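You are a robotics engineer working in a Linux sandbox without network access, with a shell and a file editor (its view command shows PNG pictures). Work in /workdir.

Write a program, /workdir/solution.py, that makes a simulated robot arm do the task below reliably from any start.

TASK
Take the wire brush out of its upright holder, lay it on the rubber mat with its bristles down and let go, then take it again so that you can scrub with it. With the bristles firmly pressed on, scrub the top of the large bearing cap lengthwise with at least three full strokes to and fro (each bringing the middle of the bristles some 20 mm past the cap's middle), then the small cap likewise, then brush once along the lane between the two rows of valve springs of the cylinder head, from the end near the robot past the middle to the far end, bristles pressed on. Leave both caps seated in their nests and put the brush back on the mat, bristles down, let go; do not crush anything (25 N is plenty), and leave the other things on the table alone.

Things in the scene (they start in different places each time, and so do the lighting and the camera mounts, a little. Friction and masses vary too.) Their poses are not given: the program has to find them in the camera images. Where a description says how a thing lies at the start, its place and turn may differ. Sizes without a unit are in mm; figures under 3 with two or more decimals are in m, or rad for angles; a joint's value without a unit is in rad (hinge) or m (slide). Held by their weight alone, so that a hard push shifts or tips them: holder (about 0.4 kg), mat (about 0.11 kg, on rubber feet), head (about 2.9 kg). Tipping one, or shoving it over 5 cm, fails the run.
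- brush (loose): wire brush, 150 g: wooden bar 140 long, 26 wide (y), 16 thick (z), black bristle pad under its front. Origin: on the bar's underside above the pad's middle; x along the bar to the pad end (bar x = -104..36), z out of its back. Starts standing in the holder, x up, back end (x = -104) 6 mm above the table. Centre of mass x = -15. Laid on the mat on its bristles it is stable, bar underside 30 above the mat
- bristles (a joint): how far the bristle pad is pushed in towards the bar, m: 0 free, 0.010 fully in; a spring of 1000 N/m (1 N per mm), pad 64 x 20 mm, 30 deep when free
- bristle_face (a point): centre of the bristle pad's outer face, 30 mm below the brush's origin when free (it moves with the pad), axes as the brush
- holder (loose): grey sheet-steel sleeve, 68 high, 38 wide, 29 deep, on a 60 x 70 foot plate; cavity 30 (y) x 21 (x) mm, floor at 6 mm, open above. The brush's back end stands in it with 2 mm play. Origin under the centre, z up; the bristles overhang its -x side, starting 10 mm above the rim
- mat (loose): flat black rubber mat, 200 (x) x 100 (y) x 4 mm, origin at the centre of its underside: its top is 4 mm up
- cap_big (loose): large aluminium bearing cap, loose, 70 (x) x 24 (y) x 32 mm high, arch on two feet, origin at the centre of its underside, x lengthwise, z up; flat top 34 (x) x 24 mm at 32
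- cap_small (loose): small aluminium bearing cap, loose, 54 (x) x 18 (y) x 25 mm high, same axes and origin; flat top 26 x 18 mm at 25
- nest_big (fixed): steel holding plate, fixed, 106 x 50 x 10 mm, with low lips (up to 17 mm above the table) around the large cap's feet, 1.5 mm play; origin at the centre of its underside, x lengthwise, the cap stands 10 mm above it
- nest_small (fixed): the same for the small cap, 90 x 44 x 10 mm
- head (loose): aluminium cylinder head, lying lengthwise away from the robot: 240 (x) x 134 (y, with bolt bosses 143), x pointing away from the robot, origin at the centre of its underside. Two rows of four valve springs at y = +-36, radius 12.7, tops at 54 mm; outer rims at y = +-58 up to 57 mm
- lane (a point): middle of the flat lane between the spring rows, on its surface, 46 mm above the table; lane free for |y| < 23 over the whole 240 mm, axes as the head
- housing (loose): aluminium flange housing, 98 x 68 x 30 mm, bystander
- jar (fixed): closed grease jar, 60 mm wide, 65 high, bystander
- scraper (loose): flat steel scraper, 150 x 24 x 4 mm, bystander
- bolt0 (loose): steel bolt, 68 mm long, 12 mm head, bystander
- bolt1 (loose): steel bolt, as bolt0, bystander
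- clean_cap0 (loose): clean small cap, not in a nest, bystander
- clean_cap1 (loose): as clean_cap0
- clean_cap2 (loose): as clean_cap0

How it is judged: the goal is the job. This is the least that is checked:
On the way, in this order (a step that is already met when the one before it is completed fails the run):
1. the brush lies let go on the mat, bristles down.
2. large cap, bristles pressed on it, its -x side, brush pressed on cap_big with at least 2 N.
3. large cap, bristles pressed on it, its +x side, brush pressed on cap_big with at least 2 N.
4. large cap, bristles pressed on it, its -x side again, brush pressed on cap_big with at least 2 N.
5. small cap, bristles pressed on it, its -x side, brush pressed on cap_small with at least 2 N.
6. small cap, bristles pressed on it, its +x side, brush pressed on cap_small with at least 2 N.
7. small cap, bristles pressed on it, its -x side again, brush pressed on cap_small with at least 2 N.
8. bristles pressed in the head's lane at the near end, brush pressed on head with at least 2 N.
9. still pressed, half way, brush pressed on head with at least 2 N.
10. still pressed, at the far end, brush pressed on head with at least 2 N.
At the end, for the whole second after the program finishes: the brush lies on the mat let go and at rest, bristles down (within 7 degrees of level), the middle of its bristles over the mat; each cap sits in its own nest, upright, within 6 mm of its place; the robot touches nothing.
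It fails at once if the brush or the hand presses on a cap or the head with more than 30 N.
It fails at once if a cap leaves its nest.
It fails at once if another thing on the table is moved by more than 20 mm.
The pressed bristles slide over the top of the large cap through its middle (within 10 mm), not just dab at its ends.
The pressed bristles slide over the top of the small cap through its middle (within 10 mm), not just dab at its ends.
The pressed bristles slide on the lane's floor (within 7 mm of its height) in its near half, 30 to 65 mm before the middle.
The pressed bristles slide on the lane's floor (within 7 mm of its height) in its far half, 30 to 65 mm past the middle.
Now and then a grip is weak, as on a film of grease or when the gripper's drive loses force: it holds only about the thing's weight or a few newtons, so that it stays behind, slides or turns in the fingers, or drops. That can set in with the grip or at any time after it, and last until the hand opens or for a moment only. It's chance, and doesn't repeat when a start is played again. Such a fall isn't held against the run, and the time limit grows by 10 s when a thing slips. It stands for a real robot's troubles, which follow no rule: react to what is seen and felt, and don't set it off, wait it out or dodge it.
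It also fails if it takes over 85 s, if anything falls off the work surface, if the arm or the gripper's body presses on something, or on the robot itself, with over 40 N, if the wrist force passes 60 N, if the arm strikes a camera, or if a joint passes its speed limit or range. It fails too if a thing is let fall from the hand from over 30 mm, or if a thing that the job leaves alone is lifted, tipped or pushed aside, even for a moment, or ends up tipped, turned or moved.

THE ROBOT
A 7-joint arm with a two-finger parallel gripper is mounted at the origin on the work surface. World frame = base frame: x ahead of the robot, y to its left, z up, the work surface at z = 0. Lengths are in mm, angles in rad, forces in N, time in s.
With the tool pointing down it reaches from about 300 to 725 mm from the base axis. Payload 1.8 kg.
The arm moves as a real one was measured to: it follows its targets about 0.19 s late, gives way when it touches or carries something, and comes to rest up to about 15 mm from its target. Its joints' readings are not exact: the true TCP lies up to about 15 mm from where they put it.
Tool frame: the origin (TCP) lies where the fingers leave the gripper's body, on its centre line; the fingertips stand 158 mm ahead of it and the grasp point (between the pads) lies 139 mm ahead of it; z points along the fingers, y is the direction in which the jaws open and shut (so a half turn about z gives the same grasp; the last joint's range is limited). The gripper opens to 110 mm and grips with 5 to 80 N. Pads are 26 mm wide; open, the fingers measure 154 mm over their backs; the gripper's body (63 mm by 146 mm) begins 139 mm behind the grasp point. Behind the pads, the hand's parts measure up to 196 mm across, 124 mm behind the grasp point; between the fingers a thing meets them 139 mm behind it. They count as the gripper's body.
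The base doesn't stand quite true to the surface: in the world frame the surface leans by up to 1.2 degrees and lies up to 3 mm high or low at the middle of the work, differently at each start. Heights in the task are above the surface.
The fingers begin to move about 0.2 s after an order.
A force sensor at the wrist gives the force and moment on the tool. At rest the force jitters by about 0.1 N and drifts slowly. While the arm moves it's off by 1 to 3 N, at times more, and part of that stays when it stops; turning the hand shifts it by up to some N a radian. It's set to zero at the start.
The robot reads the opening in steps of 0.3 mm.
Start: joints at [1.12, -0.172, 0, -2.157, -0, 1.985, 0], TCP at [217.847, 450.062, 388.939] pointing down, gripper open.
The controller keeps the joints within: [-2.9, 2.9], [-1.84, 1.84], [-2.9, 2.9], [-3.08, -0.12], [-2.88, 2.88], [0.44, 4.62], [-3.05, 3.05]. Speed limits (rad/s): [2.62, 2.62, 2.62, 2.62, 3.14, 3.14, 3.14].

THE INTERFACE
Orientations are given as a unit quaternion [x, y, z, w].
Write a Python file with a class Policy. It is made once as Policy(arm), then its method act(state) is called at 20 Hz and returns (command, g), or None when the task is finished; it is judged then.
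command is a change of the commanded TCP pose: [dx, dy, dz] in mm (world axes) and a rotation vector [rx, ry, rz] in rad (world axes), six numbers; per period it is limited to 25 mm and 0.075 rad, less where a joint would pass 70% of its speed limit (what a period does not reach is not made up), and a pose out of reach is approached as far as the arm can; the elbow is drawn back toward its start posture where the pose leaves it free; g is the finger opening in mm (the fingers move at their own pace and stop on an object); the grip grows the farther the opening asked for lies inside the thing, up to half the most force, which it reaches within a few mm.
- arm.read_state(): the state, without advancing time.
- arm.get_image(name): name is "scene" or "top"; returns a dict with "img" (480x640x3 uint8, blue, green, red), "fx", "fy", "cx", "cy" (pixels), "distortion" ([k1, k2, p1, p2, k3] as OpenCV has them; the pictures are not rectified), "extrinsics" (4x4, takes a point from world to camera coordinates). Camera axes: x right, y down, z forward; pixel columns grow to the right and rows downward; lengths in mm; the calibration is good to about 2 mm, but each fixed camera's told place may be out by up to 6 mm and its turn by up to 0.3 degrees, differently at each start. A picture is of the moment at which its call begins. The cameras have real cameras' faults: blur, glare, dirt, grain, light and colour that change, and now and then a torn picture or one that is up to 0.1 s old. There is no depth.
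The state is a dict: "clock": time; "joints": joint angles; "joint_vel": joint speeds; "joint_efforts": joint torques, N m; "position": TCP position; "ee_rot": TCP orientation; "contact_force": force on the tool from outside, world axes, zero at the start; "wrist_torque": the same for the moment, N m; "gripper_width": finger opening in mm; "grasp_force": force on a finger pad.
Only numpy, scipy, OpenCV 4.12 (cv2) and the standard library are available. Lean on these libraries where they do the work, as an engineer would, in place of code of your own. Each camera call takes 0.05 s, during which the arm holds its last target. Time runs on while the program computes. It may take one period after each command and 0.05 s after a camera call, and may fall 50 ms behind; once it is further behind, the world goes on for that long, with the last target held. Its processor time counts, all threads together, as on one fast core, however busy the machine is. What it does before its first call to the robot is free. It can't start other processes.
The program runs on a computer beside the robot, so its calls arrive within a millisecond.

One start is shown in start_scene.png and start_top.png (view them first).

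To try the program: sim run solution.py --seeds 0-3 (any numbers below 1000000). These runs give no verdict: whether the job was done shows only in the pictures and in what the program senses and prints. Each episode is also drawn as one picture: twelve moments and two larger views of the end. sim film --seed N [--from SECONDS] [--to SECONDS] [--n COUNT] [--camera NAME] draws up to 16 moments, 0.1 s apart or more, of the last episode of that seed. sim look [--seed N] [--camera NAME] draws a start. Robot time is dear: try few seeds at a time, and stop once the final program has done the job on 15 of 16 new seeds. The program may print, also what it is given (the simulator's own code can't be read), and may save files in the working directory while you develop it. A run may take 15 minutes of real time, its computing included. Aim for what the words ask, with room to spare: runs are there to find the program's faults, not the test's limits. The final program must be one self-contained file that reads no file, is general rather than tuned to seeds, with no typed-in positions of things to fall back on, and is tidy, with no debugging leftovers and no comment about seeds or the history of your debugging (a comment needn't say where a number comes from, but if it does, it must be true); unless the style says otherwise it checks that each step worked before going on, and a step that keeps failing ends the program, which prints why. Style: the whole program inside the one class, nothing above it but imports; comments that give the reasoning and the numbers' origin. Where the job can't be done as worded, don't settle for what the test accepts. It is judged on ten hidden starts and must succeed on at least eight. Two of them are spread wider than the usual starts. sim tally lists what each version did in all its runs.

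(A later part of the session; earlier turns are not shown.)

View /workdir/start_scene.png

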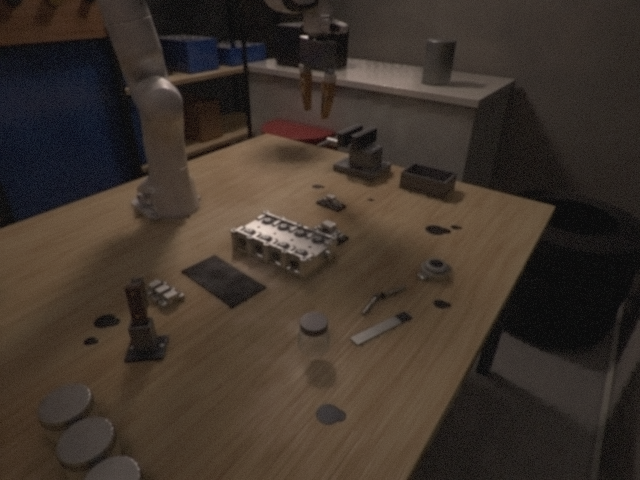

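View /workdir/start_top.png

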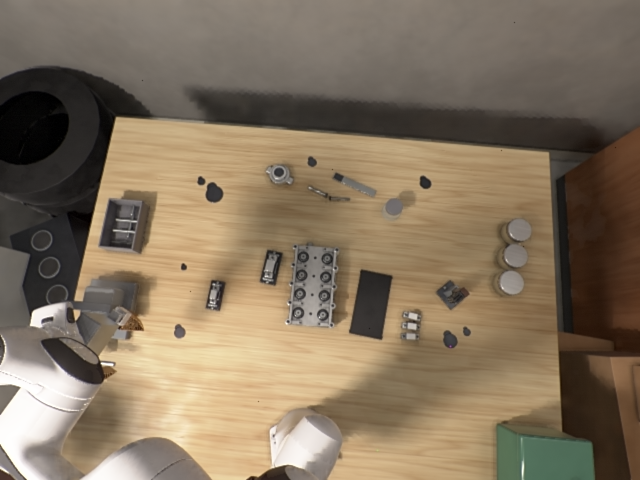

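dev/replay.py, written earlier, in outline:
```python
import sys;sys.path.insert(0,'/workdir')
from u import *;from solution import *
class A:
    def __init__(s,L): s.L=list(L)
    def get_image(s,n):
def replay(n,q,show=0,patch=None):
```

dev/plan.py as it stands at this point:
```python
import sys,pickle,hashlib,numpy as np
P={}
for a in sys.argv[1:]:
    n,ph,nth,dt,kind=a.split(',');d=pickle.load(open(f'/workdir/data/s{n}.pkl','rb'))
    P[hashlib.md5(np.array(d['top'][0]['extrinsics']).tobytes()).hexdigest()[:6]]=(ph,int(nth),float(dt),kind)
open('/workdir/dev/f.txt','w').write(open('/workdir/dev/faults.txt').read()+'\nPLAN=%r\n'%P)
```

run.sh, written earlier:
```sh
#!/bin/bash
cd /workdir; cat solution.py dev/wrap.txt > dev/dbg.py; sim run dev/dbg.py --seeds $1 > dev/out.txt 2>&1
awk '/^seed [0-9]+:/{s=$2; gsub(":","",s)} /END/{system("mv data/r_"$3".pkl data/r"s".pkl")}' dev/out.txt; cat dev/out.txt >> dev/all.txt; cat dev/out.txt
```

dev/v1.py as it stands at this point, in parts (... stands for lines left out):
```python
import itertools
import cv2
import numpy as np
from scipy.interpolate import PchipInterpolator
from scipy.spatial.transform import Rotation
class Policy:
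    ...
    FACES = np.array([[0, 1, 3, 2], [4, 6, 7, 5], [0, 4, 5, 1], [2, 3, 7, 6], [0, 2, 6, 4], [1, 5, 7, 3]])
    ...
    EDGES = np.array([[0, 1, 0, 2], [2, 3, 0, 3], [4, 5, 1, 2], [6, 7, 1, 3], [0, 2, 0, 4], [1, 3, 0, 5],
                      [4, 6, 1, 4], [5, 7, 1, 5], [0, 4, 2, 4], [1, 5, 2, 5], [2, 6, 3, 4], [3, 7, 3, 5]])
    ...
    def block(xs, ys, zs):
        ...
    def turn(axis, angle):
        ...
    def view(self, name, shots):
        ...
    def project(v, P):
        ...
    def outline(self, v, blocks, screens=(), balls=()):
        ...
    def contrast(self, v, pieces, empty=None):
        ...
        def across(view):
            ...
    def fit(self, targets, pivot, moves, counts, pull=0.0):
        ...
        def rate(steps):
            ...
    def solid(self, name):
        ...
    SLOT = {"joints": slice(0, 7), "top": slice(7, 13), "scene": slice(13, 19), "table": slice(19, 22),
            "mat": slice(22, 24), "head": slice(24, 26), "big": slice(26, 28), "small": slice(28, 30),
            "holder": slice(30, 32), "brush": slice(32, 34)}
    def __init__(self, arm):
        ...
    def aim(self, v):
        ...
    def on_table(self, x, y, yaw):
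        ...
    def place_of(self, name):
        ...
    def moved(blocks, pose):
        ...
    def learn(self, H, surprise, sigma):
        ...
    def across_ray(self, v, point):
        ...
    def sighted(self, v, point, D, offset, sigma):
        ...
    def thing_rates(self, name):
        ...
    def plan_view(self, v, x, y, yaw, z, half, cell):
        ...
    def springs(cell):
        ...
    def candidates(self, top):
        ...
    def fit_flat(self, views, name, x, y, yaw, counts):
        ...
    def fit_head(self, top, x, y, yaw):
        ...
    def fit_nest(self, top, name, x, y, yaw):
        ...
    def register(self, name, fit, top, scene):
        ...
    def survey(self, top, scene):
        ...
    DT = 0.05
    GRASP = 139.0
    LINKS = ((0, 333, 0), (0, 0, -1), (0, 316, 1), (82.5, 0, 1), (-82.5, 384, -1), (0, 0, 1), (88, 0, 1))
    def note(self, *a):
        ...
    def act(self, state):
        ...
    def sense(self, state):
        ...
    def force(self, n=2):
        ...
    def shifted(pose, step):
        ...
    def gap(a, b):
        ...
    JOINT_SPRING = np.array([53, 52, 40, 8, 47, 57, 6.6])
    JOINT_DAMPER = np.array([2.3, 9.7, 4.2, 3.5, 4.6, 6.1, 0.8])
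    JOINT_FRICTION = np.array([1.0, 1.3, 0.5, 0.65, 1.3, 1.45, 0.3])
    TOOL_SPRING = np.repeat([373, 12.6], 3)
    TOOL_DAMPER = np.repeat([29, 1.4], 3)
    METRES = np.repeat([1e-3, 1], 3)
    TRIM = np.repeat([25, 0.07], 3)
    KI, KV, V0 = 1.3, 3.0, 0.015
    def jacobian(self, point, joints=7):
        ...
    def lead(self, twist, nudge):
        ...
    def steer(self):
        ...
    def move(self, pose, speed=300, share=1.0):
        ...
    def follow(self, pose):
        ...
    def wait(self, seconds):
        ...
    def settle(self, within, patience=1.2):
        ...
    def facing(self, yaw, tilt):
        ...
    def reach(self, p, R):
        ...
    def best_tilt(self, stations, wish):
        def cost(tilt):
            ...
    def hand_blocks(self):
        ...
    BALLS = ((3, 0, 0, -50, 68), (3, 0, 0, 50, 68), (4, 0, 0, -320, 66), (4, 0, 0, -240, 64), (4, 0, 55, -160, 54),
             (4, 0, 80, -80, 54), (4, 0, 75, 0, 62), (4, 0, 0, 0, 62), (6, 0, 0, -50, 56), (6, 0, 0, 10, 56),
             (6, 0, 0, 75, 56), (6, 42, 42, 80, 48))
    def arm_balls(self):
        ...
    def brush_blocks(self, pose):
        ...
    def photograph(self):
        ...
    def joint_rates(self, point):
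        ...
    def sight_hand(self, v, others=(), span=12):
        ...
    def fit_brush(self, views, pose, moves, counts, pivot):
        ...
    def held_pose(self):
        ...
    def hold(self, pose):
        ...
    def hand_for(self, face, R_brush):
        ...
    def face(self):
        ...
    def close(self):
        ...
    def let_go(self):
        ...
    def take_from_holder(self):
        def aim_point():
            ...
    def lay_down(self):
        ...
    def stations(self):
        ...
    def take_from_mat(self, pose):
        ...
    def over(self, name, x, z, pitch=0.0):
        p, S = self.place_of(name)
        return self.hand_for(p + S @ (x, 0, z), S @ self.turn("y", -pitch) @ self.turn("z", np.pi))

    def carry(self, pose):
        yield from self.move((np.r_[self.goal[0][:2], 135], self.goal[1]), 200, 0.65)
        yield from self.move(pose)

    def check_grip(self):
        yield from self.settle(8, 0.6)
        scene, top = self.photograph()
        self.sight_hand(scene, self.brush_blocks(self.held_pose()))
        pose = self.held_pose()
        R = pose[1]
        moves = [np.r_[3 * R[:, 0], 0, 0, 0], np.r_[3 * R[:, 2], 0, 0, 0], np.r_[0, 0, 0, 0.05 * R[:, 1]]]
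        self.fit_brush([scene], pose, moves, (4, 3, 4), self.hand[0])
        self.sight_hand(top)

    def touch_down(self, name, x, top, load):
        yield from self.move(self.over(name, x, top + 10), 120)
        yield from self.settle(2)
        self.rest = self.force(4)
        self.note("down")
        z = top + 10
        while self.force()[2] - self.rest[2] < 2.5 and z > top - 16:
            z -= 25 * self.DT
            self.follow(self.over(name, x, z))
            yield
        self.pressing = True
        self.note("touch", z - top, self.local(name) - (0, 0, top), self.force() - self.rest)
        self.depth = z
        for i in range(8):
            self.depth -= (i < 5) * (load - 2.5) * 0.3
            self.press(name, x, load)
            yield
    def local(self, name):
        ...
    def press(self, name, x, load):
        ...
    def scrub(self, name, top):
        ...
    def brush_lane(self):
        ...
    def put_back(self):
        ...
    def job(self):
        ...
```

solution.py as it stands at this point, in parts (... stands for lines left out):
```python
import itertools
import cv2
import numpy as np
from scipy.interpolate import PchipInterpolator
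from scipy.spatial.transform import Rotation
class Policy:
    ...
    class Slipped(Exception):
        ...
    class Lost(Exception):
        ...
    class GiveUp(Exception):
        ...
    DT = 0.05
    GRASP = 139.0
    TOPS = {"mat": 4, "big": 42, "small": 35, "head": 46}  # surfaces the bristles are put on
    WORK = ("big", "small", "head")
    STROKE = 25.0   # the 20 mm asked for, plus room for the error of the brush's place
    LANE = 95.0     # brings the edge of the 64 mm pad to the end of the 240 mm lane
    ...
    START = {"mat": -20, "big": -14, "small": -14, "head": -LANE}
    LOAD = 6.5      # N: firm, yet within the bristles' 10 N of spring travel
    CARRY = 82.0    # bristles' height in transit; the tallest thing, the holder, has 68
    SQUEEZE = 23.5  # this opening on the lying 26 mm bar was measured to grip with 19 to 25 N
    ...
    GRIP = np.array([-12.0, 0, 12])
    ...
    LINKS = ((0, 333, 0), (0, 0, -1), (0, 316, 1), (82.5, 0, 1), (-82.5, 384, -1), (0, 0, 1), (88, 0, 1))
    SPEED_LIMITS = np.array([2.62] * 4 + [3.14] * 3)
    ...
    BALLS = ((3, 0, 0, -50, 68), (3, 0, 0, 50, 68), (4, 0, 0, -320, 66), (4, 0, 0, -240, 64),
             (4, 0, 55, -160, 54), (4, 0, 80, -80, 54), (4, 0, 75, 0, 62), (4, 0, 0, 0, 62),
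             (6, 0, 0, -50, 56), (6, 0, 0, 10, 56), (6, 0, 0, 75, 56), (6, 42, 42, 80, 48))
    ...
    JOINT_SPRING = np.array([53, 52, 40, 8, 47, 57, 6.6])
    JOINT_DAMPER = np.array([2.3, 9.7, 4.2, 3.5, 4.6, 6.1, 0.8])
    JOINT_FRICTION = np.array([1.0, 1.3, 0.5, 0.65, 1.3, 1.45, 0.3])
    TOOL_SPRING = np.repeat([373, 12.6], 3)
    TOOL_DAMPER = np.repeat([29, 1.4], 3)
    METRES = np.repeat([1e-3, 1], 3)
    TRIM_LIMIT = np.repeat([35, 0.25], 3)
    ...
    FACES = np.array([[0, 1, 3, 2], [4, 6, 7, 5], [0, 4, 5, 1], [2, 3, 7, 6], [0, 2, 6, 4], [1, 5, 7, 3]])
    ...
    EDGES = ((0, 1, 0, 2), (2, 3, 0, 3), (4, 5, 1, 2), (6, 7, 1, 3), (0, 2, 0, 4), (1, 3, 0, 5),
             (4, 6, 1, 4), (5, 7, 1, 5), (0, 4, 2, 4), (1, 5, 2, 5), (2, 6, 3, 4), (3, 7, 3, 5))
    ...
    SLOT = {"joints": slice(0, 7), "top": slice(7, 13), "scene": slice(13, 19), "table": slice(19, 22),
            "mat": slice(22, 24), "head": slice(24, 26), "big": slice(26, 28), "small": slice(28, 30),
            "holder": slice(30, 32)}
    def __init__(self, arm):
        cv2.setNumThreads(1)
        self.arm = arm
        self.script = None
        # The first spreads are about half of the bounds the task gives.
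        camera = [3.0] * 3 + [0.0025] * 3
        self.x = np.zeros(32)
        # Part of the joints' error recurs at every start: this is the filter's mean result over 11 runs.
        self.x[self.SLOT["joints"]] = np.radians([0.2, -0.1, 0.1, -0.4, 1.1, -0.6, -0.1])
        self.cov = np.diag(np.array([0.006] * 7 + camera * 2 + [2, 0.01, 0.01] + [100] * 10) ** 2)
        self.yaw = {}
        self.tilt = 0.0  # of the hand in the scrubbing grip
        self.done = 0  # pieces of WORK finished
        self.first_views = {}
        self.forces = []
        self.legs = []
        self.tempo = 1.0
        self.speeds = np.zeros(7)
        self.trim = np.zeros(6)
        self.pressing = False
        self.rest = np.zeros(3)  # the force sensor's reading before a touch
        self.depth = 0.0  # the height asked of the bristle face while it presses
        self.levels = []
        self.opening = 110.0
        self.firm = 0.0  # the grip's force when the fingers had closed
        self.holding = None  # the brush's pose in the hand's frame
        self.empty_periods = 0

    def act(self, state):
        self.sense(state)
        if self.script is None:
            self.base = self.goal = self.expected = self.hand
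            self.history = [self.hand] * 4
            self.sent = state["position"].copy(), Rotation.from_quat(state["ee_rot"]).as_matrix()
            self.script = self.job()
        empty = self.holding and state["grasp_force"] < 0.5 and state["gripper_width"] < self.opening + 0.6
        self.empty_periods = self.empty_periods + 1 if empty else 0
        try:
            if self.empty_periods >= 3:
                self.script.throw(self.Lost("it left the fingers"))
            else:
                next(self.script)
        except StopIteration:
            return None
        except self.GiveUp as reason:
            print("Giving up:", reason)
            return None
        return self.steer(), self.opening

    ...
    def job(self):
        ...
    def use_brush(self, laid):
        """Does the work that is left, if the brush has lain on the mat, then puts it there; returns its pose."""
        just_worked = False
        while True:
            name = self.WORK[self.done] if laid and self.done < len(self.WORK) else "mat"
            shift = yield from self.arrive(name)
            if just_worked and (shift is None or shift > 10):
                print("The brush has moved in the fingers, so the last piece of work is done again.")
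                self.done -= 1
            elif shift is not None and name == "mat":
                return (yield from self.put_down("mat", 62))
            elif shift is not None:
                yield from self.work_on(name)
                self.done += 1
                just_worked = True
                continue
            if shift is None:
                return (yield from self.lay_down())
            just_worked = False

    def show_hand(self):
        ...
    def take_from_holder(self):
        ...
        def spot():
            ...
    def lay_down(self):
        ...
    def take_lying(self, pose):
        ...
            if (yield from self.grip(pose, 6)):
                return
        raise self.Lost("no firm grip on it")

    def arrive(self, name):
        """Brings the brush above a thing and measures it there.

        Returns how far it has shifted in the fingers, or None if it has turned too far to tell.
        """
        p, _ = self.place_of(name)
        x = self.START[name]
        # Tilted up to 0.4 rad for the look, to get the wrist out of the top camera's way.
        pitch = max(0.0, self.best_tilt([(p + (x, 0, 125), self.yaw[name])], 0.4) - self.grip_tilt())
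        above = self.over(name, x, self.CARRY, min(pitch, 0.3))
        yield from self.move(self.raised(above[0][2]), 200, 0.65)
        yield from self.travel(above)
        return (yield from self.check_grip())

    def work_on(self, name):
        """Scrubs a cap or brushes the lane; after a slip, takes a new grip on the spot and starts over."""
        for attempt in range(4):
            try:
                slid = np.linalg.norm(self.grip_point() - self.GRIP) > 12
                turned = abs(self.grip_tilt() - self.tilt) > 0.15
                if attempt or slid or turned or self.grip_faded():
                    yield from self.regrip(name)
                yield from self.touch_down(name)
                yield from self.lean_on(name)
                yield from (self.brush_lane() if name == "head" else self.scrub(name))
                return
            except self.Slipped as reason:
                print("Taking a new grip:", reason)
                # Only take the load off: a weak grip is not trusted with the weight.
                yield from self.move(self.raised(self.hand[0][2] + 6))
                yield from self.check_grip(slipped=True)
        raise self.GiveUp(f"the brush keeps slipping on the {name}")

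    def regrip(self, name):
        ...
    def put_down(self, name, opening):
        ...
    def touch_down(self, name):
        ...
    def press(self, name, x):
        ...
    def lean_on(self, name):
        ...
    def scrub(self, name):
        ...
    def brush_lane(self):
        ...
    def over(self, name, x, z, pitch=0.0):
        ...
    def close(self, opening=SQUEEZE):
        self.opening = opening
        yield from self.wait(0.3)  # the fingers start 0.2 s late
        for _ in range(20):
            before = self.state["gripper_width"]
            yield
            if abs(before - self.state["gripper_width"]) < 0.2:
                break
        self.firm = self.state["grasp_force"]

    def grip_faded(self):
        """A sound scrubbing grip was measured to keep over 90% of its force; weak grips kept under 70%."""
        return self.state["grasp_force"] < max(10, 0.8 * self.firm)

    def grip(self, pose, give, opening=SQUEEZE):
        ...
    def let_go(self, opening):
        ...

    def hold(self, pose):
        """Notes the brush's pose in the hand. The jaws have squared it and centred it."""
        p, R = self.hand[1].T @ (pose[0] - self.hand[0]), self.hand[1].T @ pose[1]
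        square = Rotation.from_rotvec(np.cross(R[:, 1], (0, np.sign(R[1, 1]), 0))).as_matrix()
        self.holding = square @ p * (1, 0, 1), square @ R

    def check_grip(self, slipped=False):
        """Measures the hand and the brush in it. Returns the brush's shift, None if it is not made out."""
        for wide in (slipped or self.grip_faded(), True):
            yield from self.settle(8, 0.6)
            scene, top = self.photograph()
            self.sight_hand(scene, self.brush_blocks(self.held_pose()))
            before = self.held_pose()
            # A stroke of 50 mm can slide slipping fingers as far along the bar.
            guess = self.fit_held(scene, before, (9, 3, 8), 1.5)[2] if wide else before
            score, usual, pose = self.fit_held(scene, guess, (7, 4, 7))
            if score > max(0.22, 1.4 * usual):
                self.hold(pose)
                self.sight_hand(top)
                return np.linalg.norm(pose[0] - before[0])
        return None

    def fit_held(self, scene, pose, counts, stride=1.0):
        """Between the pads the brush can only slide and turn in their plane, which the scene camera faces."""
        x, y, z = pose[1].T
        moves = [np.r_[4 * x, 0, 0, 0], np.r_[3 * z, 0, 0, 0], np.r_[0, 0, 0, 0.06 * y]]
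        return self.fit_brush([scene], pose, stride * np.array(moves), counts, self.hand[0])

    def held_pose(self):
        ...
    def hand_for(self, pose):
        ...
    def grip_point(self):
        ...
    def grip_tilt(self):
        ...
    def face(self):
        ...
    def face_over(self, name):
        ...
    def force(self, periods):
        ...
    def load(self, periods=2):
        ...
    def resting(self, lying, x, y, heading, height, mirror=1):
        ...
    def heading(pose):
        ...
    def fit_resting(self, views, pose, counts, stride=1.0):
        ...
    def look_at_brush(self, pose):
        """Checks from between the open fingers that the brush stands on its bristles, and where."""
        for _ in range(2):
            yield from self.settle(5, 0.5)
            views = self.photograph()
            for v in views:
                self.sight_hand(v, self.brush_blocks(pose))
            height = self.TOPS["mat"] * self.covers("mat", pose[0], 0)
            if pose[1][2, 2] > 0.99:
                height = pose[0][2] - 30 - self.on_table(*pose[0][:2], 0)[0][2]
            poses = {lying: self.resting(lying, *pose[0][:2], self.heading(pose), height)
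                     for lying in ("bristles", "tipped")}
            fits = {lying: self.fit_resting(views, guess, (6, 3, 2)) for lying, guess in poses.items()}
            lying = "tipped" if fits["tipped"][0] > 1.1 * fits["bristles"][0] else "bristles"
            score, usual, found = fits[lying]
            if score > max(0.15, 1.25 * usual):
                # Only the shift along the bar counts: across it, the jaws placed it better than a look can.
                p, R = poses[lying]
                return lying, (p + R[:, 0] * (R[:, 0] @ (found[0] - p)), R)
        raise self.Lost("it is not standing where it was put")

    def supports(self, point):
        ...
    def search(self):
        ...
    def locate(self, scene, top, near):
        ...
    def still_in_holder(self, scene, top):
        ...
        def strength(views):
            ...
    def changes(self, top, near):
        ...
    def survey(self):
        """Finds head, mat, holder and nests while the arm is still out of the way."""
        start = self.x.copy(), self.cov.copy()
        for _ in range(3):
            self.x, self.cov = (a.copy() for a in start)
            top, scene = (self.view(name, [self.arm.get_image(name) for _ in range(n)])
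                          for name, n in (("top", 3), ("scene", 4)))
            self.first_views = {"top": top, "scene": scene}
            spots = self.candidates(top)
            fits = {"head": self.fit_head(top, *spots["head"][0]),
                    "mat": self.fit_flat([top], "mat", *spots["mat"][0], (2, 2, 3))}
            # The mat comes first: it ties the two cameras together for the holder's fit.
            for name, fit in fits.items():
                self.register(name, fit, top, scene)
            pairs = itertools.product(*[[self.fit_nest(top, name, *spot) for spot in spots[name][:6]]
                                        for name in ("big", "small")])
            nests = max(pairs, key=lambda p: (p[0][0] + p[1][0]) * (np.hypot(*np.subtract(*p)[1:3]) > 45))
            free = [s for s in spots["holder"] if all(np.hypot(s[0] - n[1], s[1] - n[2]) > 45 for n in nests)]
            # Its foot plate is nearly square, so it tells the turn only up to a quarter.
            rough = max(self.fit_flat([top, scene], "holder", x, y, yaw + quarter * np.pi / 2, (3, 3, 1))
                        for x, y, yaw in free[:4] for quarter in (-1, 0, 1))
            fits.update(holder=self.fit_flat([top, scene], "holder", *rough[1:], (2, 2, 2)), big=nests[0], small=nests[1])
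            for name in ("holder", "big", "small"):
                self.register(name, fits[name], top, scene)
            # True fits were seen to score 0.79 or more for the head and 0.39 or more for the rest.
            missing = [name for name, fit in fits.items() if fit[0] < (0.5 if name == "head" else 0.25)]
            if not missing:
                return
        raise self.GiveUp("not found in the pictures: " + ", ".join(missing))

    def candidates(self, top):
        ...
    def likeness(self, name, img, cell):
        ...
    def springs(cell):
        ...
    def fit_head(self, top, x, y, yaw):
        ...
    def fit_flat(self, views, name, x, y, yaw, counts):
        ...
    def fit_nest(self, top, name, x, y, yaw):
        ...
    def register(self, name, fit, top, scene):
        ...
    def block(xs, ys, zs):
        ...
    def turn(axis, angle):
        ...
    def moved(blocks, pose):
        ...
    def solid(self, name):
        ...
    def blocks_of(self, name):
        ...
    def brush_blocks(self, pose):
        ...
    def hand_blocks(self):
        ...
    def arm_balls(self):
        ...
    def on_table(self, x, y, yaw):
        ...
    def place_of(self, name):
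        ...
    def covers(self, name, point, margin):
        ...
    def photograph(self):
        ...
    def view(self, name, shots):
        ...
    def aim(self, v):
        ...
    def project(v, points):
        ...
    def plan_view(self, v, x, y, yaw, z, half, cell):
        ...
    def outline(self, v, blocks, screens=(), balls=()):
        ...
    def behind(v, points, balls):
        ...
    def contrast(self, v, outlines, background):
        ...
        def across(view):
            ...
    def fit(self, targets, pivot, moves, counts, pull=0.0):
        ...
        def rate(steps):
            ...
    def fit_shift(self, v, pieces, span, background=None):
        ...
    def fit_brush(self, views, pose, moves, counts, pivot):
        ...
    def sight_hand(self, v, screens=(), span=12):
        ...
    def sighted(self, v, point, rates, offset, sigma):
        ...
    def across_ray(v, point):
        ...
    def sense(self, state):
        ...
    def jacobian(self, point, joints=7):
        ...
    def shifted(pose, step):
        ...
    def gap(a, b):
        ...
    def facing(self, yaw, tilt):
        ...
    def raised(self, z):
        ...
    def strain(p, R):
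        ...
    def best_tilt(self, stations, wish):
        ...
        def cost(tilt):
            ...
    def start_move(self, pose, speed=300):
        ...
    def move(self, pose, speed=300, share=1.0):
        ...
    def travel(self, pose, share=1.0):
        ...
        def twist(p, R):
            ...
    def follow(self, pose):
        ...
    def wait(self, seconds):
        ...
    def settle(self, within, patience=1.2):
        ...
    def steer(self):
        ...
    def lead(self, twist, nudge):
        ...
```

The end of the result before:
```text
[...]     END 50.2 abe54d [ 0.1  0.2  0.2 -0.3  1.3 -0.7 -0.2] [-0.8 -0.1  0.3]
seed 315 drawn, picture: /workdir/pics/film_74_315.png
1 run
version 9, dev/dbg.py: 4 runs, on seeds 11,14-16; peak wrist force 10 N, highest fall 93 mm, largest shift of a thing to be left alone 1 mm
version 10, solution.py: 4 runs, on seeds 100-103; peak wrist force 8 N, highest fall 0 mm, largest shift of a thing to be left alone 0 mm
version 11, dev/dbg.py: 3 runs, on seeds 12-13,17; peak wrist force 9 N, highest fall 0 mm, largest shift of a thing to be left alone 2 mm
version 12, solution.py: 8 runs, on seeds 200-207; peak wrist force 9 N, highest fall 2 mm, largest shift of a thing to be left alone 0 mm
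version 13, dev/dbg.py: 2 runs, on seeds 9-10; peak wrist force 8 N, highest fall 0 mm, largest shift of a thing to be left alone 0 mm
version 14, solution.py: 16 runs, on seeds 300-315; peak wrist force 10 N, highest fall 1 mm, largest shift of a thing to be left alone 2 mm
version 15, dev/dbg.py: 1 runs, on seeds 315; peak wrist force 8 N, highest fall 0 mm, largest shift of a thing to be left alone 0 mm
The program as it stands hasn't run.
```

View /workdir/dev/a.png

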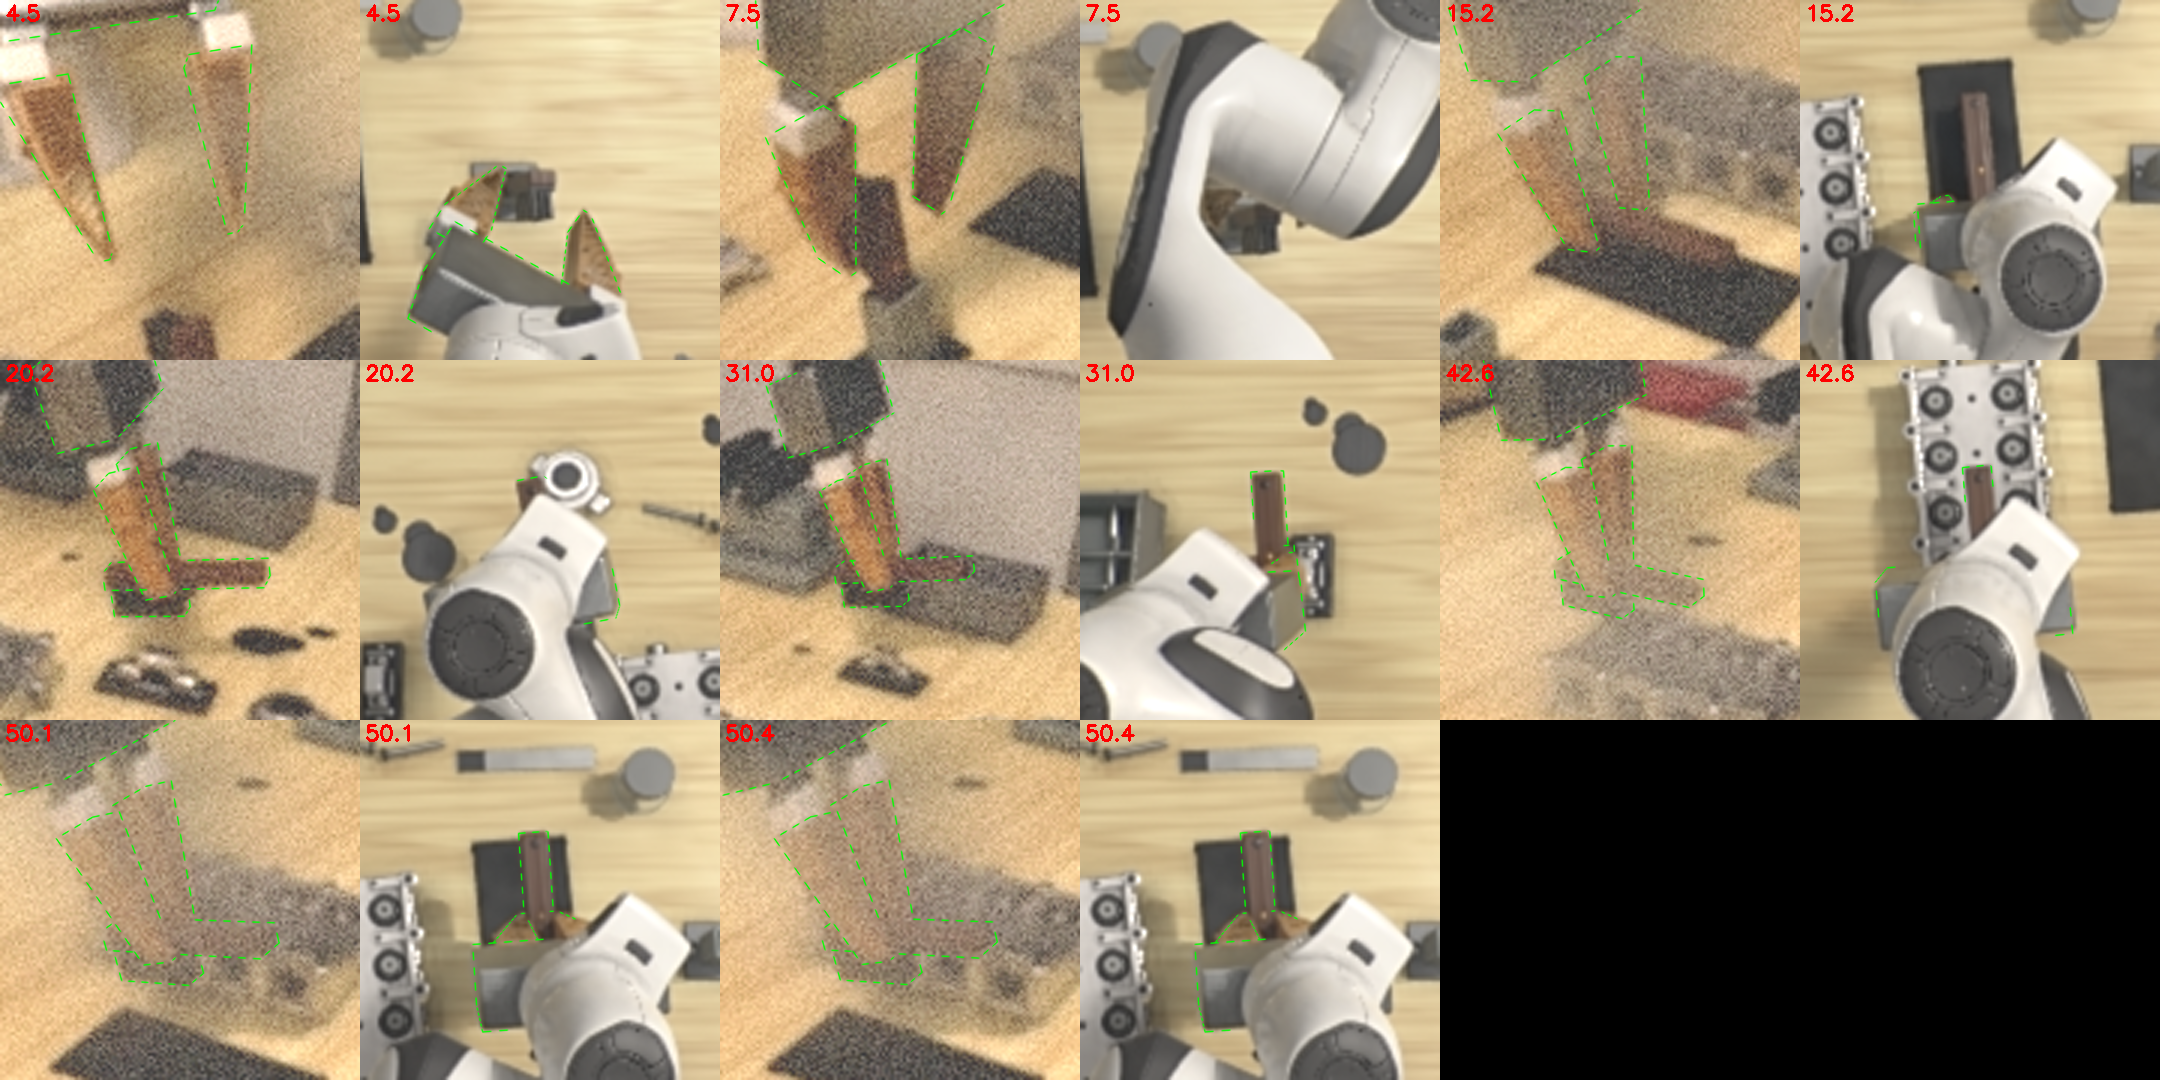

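```bash
cd /workdir/dev && cat > ratio.py <<'E'
from replay import *
np.set_printoptions(precision=2)
T,F,W=[],[],[]
for n in [9,10,11,12,13,15,16,17,315]:
    d=pickle.load(open(f'../data/r{n}.pkl','rb'));P=Policy(A(d['first']));P.survey()
    for L in d['looks']:
        if not L['holding']: continue
        a=next((l for l in d['log'] if l['clock']>L['state']['clock']),d['log'][-1]);P.x=a['x'].copy();P.sense(L['state']);P.holding=a['holding']
        sc=P.view('scene',[i for m,i in L['shots'] if m=='scene']);true=P.held_pose();h=P.hand[0]
        s,u,p=P.fit_held(sc,true,(7,4,7));T.append(s/u)
        for dp in(1.3,-1.3):
            R=Rotation.from_rotvec(dp*true[1][:,1]).as_matrix();b=(h+R@(true[0]-h),R@true[1])
            s,u,p=P.fit_held(sc,b,(7,4,7));F.append(s/(u+1e-9))
            s,u,p=P.fit_held(sc,P.fit_held(sc,b,(9,3,8),1.5)[2],(7,4,7));W.append(s/(u+1e-9))
for k in(T,F,W):print(len(k),np.percentile(k,[0,5,25,50,75,95,100]))
for n in(13,17,15):
    d=pickle.load(open(f'../data/r{n}.pkl','rb'));P=Policy(A(d['first']));P.survey();x0=P.x.copy();t0=P.first_views['top']
    for name in('holder','mat','head'):
        out=[]
        for L in d['looks'][-5:-2]:
            t1=P.view('top',[i for m,i in L['shots'] if m=='top']);x,y=P.x[P.SLOT[name]]
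            half={'holder':(45,45),'mat':(112,62),'head':(125,75)}[name]
            a,b=[P.plan_view(v,x,y,P.yaw[name],5,half,1.0).mean(2) for v in(t0,t1)]
            c=cv2.matchTemplate(b,a[5:-5,5:-5],cv2.TM_CCOEFF_NORMED);_,pk,_,loc=cv2.minMaxLoc(c);out.append((loc[1]-5,loc[0]-5,round(pk,2)))
        print(n,name,out)
E
python3 ratio.py
```

```text
47 [1.69 1.88 2.07 2.15 2.26 2.5  2.54]
94 [1.34 1.43 1.55 1.62 1.75 1.87 1.98]
94 [1.41 1.45 1.57 1.66 1.78 2.14 2.73]
13 holder [(0, 0, 0.82), (0, 0, 0.83), (0, 0, 0.83)]
13 mat [(0, 0, 0.99), (0, 0, 1.0), (-1, 0, 0.96)]
13 head [(0, 0, 0.99), (0, 0, 1.0), (0, 0, 0.67)]
17 holder [(0, 0, 0.83), (0, 0, 0.83), (0, 0, 0.82)]
17 mat [(0, 0, 1.0), (-1, 0, 0.97), (0, 0, 0.97)]
17 head [(0, 0, 0.94), (0, 0, 0.94), (0, 0, 0.56)]
15 holder [(0, 1, 0.71), (0, 1, 0.71), (0, 1, 0.7)]
15 mat [(0, 0, 1.0), (0, 0, 1.0), (0, 0, 1.0)]
15 head [(0, 0, 0.43), (0, -1, 0.35), (1, 0, 0.25)]
```

```bash
cd /workdir && cp solution.py dev/v14.py && python3 - <<'E'
s=open('solution.py').read()
def rep(a,b):
    global s
    assert s.count(a)==1,a
    s=s.replace(a,b)
a=s.index("    def check_grip(self");b=s.index("    def fit_held(")
s=s[:a]+'''    def check_grip(self):
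        """Measures the hand and the brush in it. Returns the brush's shift, None if it slipped out of sight."""
        for wide in (self.slip_felt, True):
            yield from self.settle(8, 0.6)
            scene, top = self.photograph()
            self.sight_hand(scene, self.brush_blocks(self.held_pose()))
            before = self.held_pose()
            # A stroke of 50 mm can slide slipping fingers as far along the bar.
            guess = self.fit_held(scene, before, (9, 3, 8), 1.5)[2] if wide else before
            score, usual, pose = self.fit_held(scene, guess, (7, 4, 7))
            shift, turn = np.linalg.norm(self.gap(before, pose).reshape(2, 3), axis=1)
            # A ratio, as dirt on the lens lowers all scores. True fits were measured at 1.7 to 2.5 and
            # false ones mostly under 1.85, so a fit that surprises needs the stronger evidence.
            if score > (1.4 if shift < 8 and turn < 0.12 else 1.85) * usual:
                self.hold(pose)
                self.sight_hand(top)
                self.slip_felt = False
                return shift
        # The picture is unclear, which leaves what the fingers felt.
        return None if self.slip_felt else 0.0

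'''+s[b:]
rep('''                yield from self.move(self.raised(self.hand[0][2] + 6))
                yield from self.check_grip(slipped=True)
''','''                yield from self.move(self.raised(self.hand[0][2] + 6))
                self.slip_felt = True
                yield from self.check_grip()
''')
rep('''        self.firm = self.state["grasp_force"]
''','''        self.firm, self.slip_felt = self.state["grasp_force"], False
''')
rep('''had closed
''','''had closed
        self.slip_felt = False  # since the brush was last measured in the hand
''')
rep('''        self.empty_periods = self.empty_periods + 1 if empty else 0
''','''        self.empty_periods = self.empty_periods + 1 if empty else 0
        if self.holding and self.grip_faded():
            self.slip_felt = True
''')
rep("weak grips kept under 70%.","weak grips kept under 80%.")
rep("max(10, 0.8 * self.firm)","max(10, 0.85 * self.firm)")
rep('''                print("The brush has moved in the fingers, so the last piece of work is done again.")
                self.done -= 1
''','''                if self.redone == 2:
                    raise self.GiveUp("the brush keeps moving in the fingers")
                print("The brush has moved in the fingers, so the last piece of work is done again.")
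                self.done -= 1
                self.redone += 1
''')
rep('''        self.done = 0  # pieces of WORK finished
''','''        self.done = 0  # pieces of WORK finished
        self.redone = 0
''')
rep("max(0.15, 1.25 * usual)","max(0.1, 1.25 * usual)")
rep('''for the rest.
''','''for the rest; dirt on
            # the lens can halve that.
''')
rep('(0.5 if name == "head" else 0.25)','(0.4 if name == "head" else 0.18)')
rep("or None if it has turned too far to tell.","or None if it has slipped too far to tell.")
rep("None if it slipped out of sight.","None if it slipped too far to tell.")
open('solution.py','w').write(s)
E
awk 'length>125' solution.py; grep -n "while " solution.py; md5sum solution.py; sim run solution.py --seeds 315-315 | grep -v -e printed -e drawn; cd dev; python3 plan.py 8,arrive,2,0.6,grease; ./run.sh 8-8 dev/f.txt | grep -v -e '~hand' -e lean
```

```text
97:        self.depth = 0.0  # the height asked of the bristle face while it presses
161:        while True:
343:        while self.load() < 2 and self.face_over(name)[2] > top - 11 and self.depth > top - 23:
366:        """Builds up the load before any sliding, so that a weak grip shows while the brush stands safely."""
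649:        """Finds head, mat, holder and nests while the arm is still out of the way."""
1095:        while leg["done"] < share:
1143:        while self.legs and self.legs[0]["done"] >= 1:
d806237c1f36ff4d4a14933128af1e3a  solution.py
seed 315: ran (54.37 s, 0.27 s of it while the program computed)
  peaks (forces smoothed over 0.04 s; joint_speed as a share of its limit): {'wrist_N': 7.59, 'joint_speed': 0.49}
    Scrubbed the big cap with 5.0 to 7.0 N.
    Scrubbed the small cap with 5.1 to 7.0 N.
    Brushed the lane with 5.4 to 6.4 N.
    Done: the brush stands on the mat.
1 run
seed 8: ran (57.0 s, 0.5 s of it while the program computed)
  peaks (forces smoothed over 0.04 s; joint_speed as a share of its limit): {'wrist_N': 7.89, 'joint_speed': 0.48}
  printed:
    0.75  > show_hand
    4.30  > take_from_holder
    10.10  > lay_down
    14.50  > look_at_brush
    14.90  ~brush [ 0.5  2.1 -0. ] [0.  0.  0.6] 0.44 0.31
    14.90  ~brush [-4.   1.2  1.7] [-0.8 -0.  -1.8] 0.37 0.27
    14.90  > take_lying
    16.70  > use_brush/arrive
    19.80  ~brush [ 0.3  0.  -0.8] [ 0.   1.7 -0. ] 0.56 0.22
    21.90  ~touch big [ 1.3 -0.  -5.1] 2.10
    Scrubbed the big cap with 4.6 to 6.8 N.
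    28.30 WORK big x -24.78 28.61 |y| 2.20 F [4.4 6.1 7. ] lev -3.11 -5.56 grip 21.43 [-11.4  -0.   11.1]
    28.95 FAULT grease
    31.05  ~brush [ 1.9 -0.   0.5] [-0.   0.5  0. ] 0.44 0.21
    33.05  ~touch small [ 1.4  0.2 -4.9] 2.41
    35.80  ~brush [-1.5 -0.  -0.6] [0.  0.5 0. ] 0.45 0.20
    37.10  ~touch small [-0.7  1.5 -2.9] 2.29
    Scrubbed the small cap with 4.5 to 7.1 N.
    42.10 WORK small x -24.85 26.87 |y| 4.15 F [4.3 5.9 7.4] lev -0.65 -2.93 grip 20.12 [-10.4   0.   13.2]
    44.75  ~brush [ 1.1  0.  -1. ] [ 0.   0.5 -0. ] 0.52 0.22
    46.30  ~touch head [ 1.5 -0.  -3.7] 2.29
    Brushed the lane with 5.3 to 6.3 N.
    49.80 WORK head x -88.54 96.62 |y| 2.28 F [5.  5.9 6.6] lev -1.47 -2.13 grip 20.02 [-11.7   0.   14.1]
    52.20  ~brush [-1.9 -0.   1.2] [-0.  -0.5 -0. ] 0.49 0.21
    54.15  ~touch mat [ 0.4  1.  -1.7] 2.93
    54.65  > look_at_brush
    54.95  ~brush [ 1.7  1.7 -0. ] [ 0.  -0.   1.4] 0.44 0.28
    54.95  ~brush [-4.9  5.2  2.1] [ 0.5 -0.   1.2] 0.35 0.24
    54.95  > 
    Done: the brush stands on the mat.
    END 55.7 aee2eb [ 0.1 -0.   0.  -0.2  1.3 -0.5 -0.1] [-0.6 -0.1  0.1]
seed 8 drawn, picture: /workdir/pics/film_76_8.png
1 run
```

```bash
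cd /workdir && sim run solution.py --seeds 400-404 | tee dev/final2.txt | grep -v -e printed -e drawn
```

```text
seed 400: ran (52.73 s, 0.38 s of it while the program computed)
  peaks (forces smoothed over 0.04 s; joint_speed as a share of its limit): {'wrist_N': 8.13, 'joint_speed': 0.57}
    Scrubbed the big cap with 4.6 to 7.0 N.
    Scrubbed the small cap with 5.0 to 7.1 N.
    Brushed the lane with 5.5 to 6.5 N.
    Done: the brush stands on the mat.
seed 401: ran (74.58 s, 0.82 s of it while the program computed)
  peaks (forces smoothed over 0.04 s; joint_speed as a share of its limit): {'wrist_N': 7.7, 'joint_speed': 0.53}
    The grip is weak; trying again.
    Scrubbed the big cap with 4.8 to 7.1 N.
    Looking for the brush: it left the fingers
    Scrubbed the small cap with 4.9 to 7.2 N.
    Brushed the lane with 5.2 to 6.3 N.
    Done: the brush stands on the mat.
seed 402: ran (53.13 s, 0.43 s of it while the program computed)
  peaks (forces smoothed over 0.04 s; joint_speed as a share of its limit): {'wrist_N': 8.88, 'joint_speed': 0.58}
    Scrubbed the big cap with 4.7 to 6.9 N.
    Scrubbed the small cap with 4.7 to 7.2 N.
    Brushed the lane with 5.4 to 6.6 N.
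    Done: the brush stands on the mat.
seed 403: ran (51.04 s, 0.44 s of it while the program computed)
  peaks (forces smoothed over 0.04 s; joint_speed as a share of its limit): {'wrist_N': 7.93, 'joint_speed': 0.55}
    Scrubbed the big cap with 4.5 to 7.1 N.
    Scrubbed the small cap with 4.6 to 7.3 N.
    Brushed the lane with 4.9 to 6.2 N.
    Done: the brush stands on the mat.
seed 404: ran (52.91 s, 0.26 s of it while the program computed)
  peaks (forces smoothed over 0.04 s; joint_speed as a share of its limit): {'wrist_N': 7.49, 'joint_speed': 0.53}
    Scrubbed the big cap with 4.4 to 7.3 N.
    Scrubbed the small cap with 5.0 to 7.2 N.
    Brushed the lane with 5.6 to 6.9 N.
    Done: the brush stands on the mat.
5 run
```

```bash
cd /workdir && sim run solution.py --seeds 405-410 | tee -a dev/final2.txt | grep -v -e printed -e drawn; sim film --seed 401 --from 30 --to 48 --n 16
```

```text
seed 405: ran (26.97 s, 0.57 s of it while the program computed)
  peaks (forces smoothed over 0.04 s; joint_speed as a share of its limit): {'wrist_N': 7.9, 'joint_speed': 0.66}
    Giving up: the arm cannot bring the brush over the big
seed 406: ran (49.88 s, 0.33 s of it while the program computed)
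  peaks (forces smoothed over 0.04 s; joint_speed as a share of its limit): {'wrist_N': 8.26, 'joint_speed': 0.52}
    Scrubbed the big cap with 4.4 to 7.1 N.
    Scrubbed the small cap with 5.2 to 6.8 N.
    Brushed the lane with 5.3 to 6.2 N.
    Done: the brush stands on the mat.
seed 407: ran (53.74 s, 0.54 s of it while the program computed)
  peaks (forces smoothed over 0.04 s; joint_speed as a share of its limit): {'wrist_N': 8.51, 'joint_speed': 0.51}
    Scrubbed the big cap with 4.8 to 6.9 N.
    Scrubbed the small cap with 4.9 to 7.0 N.
    Brushed the lane with 5.2 to 6.9 N.
    Done: the brush stands on the mat.
seed 408: ran (53.19 s, 0.89 s of it while the program computed)
  peaks (forces smoothed over 0.04 s; joint_speed as a share of its limit): {'wrist_N': 7.47, 'joint_speed': 0.62}
    Scrubbed the big cap with 4.6 to 7.1 N.
    Scrubbed the small cap with 5.2 to 7.2 N.
    Brushed the lane with 5.5 to 6.5 N.
    Done: the brush stands on the mat.
seed 409: ran (56.53 s, 0.68 s of it while the program computed)
  peaks (forces smoothed over 0.04 s; joint_speed as a share of its limit): {'wrist_N': 8.2, 'joint_speed': 0.58}
    Scrubbed the big cap with 4.7 to 7.0 N.
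    Scrubbed the small cap with 4.2 to 7.1 N.
    Brushed the lane with 5.3 to 6.7 N.
    Done: the brush stands on the mat.
seed 410: ran (53.01 s, 0.61 s of it while the program computed)
  peaks (forces smoothed over 0.04 s; joint_speed as a share of its limit): {'wrist_N': 7.92, 'joint_speed': 0.58}
    Scrubbed the big cap with 4.4 to 7.4 N.
    Scrubbed the small cap with 4.9 to 7.1 N.
    Brushed the lane with 5.3 to 6.4 N.
    Done: the brush stands on the mat.
6 run
picture: /workdir/pics/part_5_401.png
```

View /workdir/pics/part_5_401.png

```bash
cd /workdir; cp pics/film_*_405.png dev/a.png
```

View /workdir/dev/a.png

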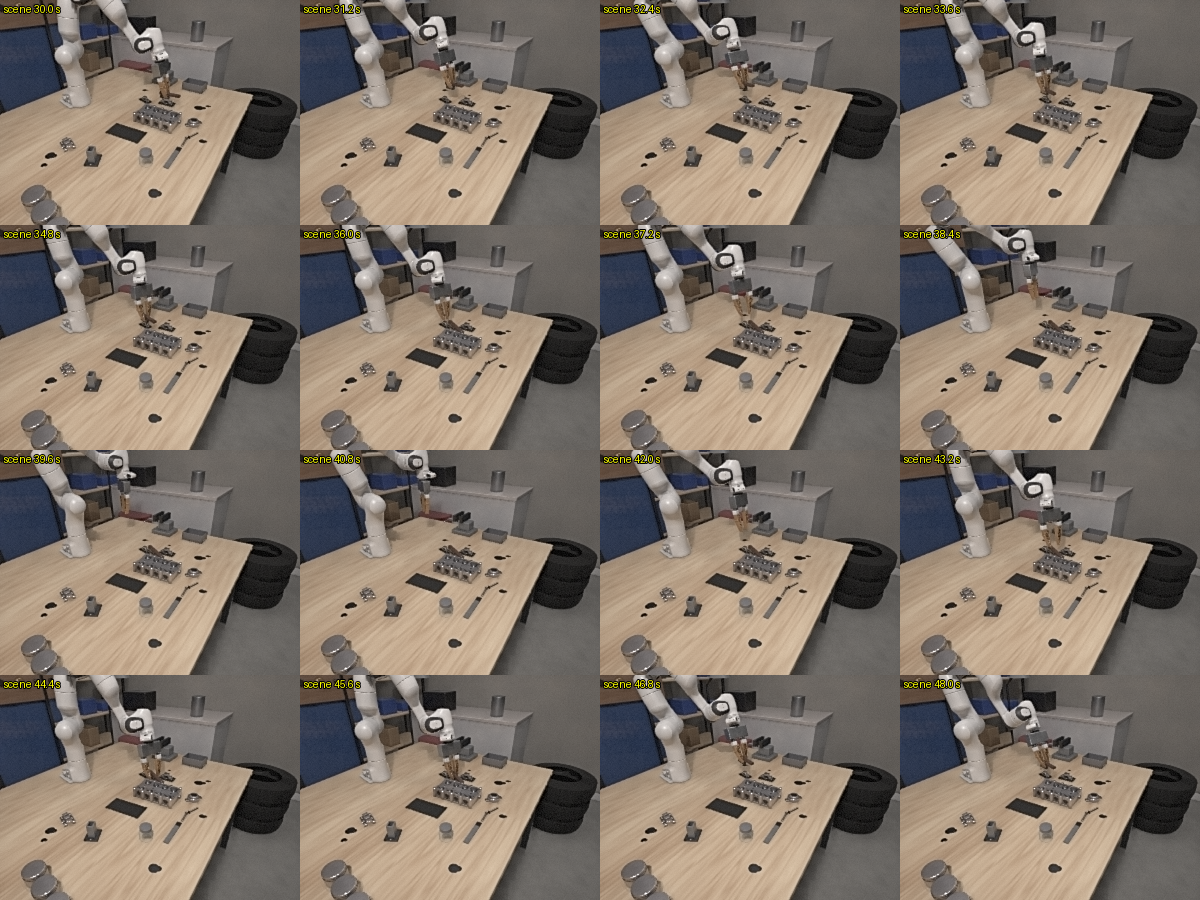

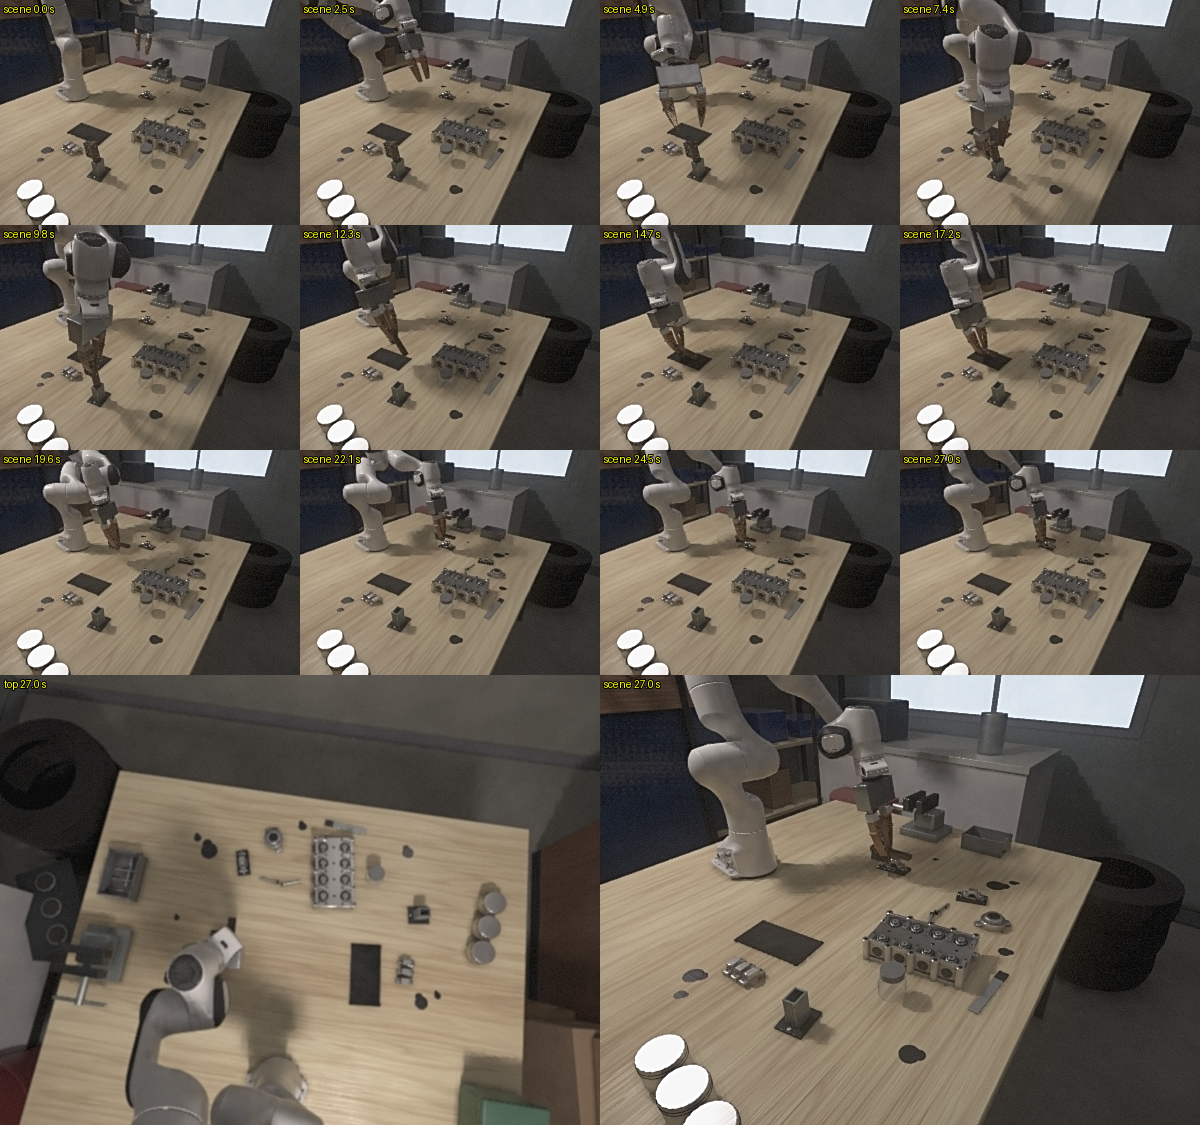

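```bash
cd /workdir/dev; ./run.sh 405-405 | grep -v -e '~hand' -e lean; python3 - <<'E'
from replay import *
np.set_printoptions(precision=2)
d=pickle.load(open('../data/r405.pkl','rb'));P=Policy(A(d['first']));P.survey()
for k in P.yaw:print(k,P.place_of(k)[0],round(P.yaw[k],2))
for l in d['log'][360::12]:
    print('%.1f'%l['clock'],l['phase'][-18:],l['hand'][0],P.gap(l['exp'],l['hand']),'q',l['joints'],'trim',l['trim'][:3],'strain %.0f'%P.strain(*l['want']), 'tilt %.2f'%np.arccos(-l['want'][1][2,2]))
E
```

```text
seed 405: ran (27.31 s, 0.61 s of it while the program computed)
  peaks (forces smoothed over 0.04 s; joint_speed as a share of its limit): {'wrist_N': 9.16, 'joint_speed': 0.66}
  printed:
    0.82  > show_hand
    4.47  > take_from_holder
    10.59  > lay_down
    15.19  > look_at_brush
    15.59  ~brush [5.2 2.7 0. ] [-0.  0.  1.] 0.38 0.27
    15.59  ~brush [ 2.5 -1.1 -1. ] [-1.8 -0.  -4.4] 0.37 0.26
    15.59  > take_lying
    18.04  > use_brush/arrive
    21.59  ~brush [ 1.1  0.  -3.8] [-0.   1.7 -0. ] 0.56 0.22
    Giving up: the arm cannot bring the brush over the big
    26.01  > 
    END 26.0 5b93b6 [ 0.  -0.3  0.3 -0.5  0.8 -0.5 -0. ] [-0.9  0.5  0. ]
seed 405 drawn, picture: /workdir/pics/film_88_405.png
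1 run
head [676.71 -85.55   1.73] 0.14
mat [ 362.   -235.93   -0.33] 0.09
holder [ 582.15 -390.07    1.36] 0.13
big [374.44 259.74  -0.73] 0.07
small [671.5  227.9    1.38] 0.28
19.5 rush/arrive/travel [ 340.13 -120.2   127.04] [  1.67 -14.19   4.27   0.01  -0.    -0.01] q [-0.6  -0.72  0.24 -3.02  0.51  2.53 -0.87] trim [-4.31  0.99  2.88] strain 61 tilt 0.31
20.1 rush/arrive/travel [344.23  47.88 123.9 ] [-13.96 -96.97   1.13   0.01   0.06  -0.01] q [-0.72 -1.38  1.09 -3.02  1.27  1.94 -0.73] trim [-2.92  8.95  2.42] strain 24 tilt 0.39
20.7 rush/arrive/travel [362.73 195.09 128.55] [ -4.35 -62.75   5.78  -0.01   0.01  -0.  ] q [-0.52 -1.51  1.31 -2.85  1.41  1.93 -0.33] trim [-1.28 35.   -2.63] strain 0 tilt 0.41
21.3 /arrive/check_grip [364.43 201.09 123.19] [ -2.74 -57.95   0.42  -0.     0.01  -0.  ] q [-0.49 -1.42  1.33 -2.84  1.39  2.03 -0.31] trim [ 1.93 35.   -4.55] strain 0 tilt 0.41
22.2 work_on/touch_down [363.63 208.05 115.84] [-10.42 -53.7   -2.82  -0.02  -0.     0.01] q [-0.57 -1.21  1.29 -2.75  1.23  2.08 -0.3 ] trim [ 5.8  35.   -1.92] strain 0 tilt 0.24
22.8 work_on/touch_down [383.23 208.34 100.95] [  6.22 -54.51   6.52   0.02   0.    -0.01] q [-0.66 -0.93  1.3  -2.69  1.13  2.26 -0.29] trim [ 5.79 35.   -4.75] strain 0 tilt 0.23
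23.4 work_on/touch_down [378.45 210.35  93.74] [  1.44 -52.5   -0.11  -0.    -0.     0.  ] q [-0.59 -0.79  1.28 -2.71  1.01  2.39 -0.21] trim [ 3.05 35.   -6.1 ] strain 0 tilt 0.23
24.0 work_on/touch_down [377.5  210.27  94.22] [  0.48 -52.58   0.37   0.     0.     0.  ] q [-0.51 -0.66  1.21 -2.73  0.87  2.5  -0.12] trim [ 2.37 35.   -6.41] strain 0 tilt 0.23
24.6 work_on/touch_down [377.15 210.57  93.79] [  0.13 -52.28  -0.06   0.     0.     0.  ] q [-0.42 -0.55  1.11 -2.75  0.72  2.58 -0.01] trim [ 2.2  35.   -6.49] strain 0 tilt 0.23
25.2 work_on/touch_down [377.34 210.35  93.71] [  0.32 -52.5   -0.14   0.     0.    -0.  ] q [-0.32 -0.48  0.99 -2.77  0.57  2.64  0.1 ] trim [ 2.01 35.   -6.41] strain 0 tilt 0.23
25.8 work_on/touch_down [377.66 209.76  93.61] [  0.64 -53.09  -0.24   0.     0.    -0.  ] q [-0.22 -0.42  0.88 -2.78  0.44  2.67  0.19] trim [ 1.66 35.   -6.25] strain 0 tilt 0.23
```

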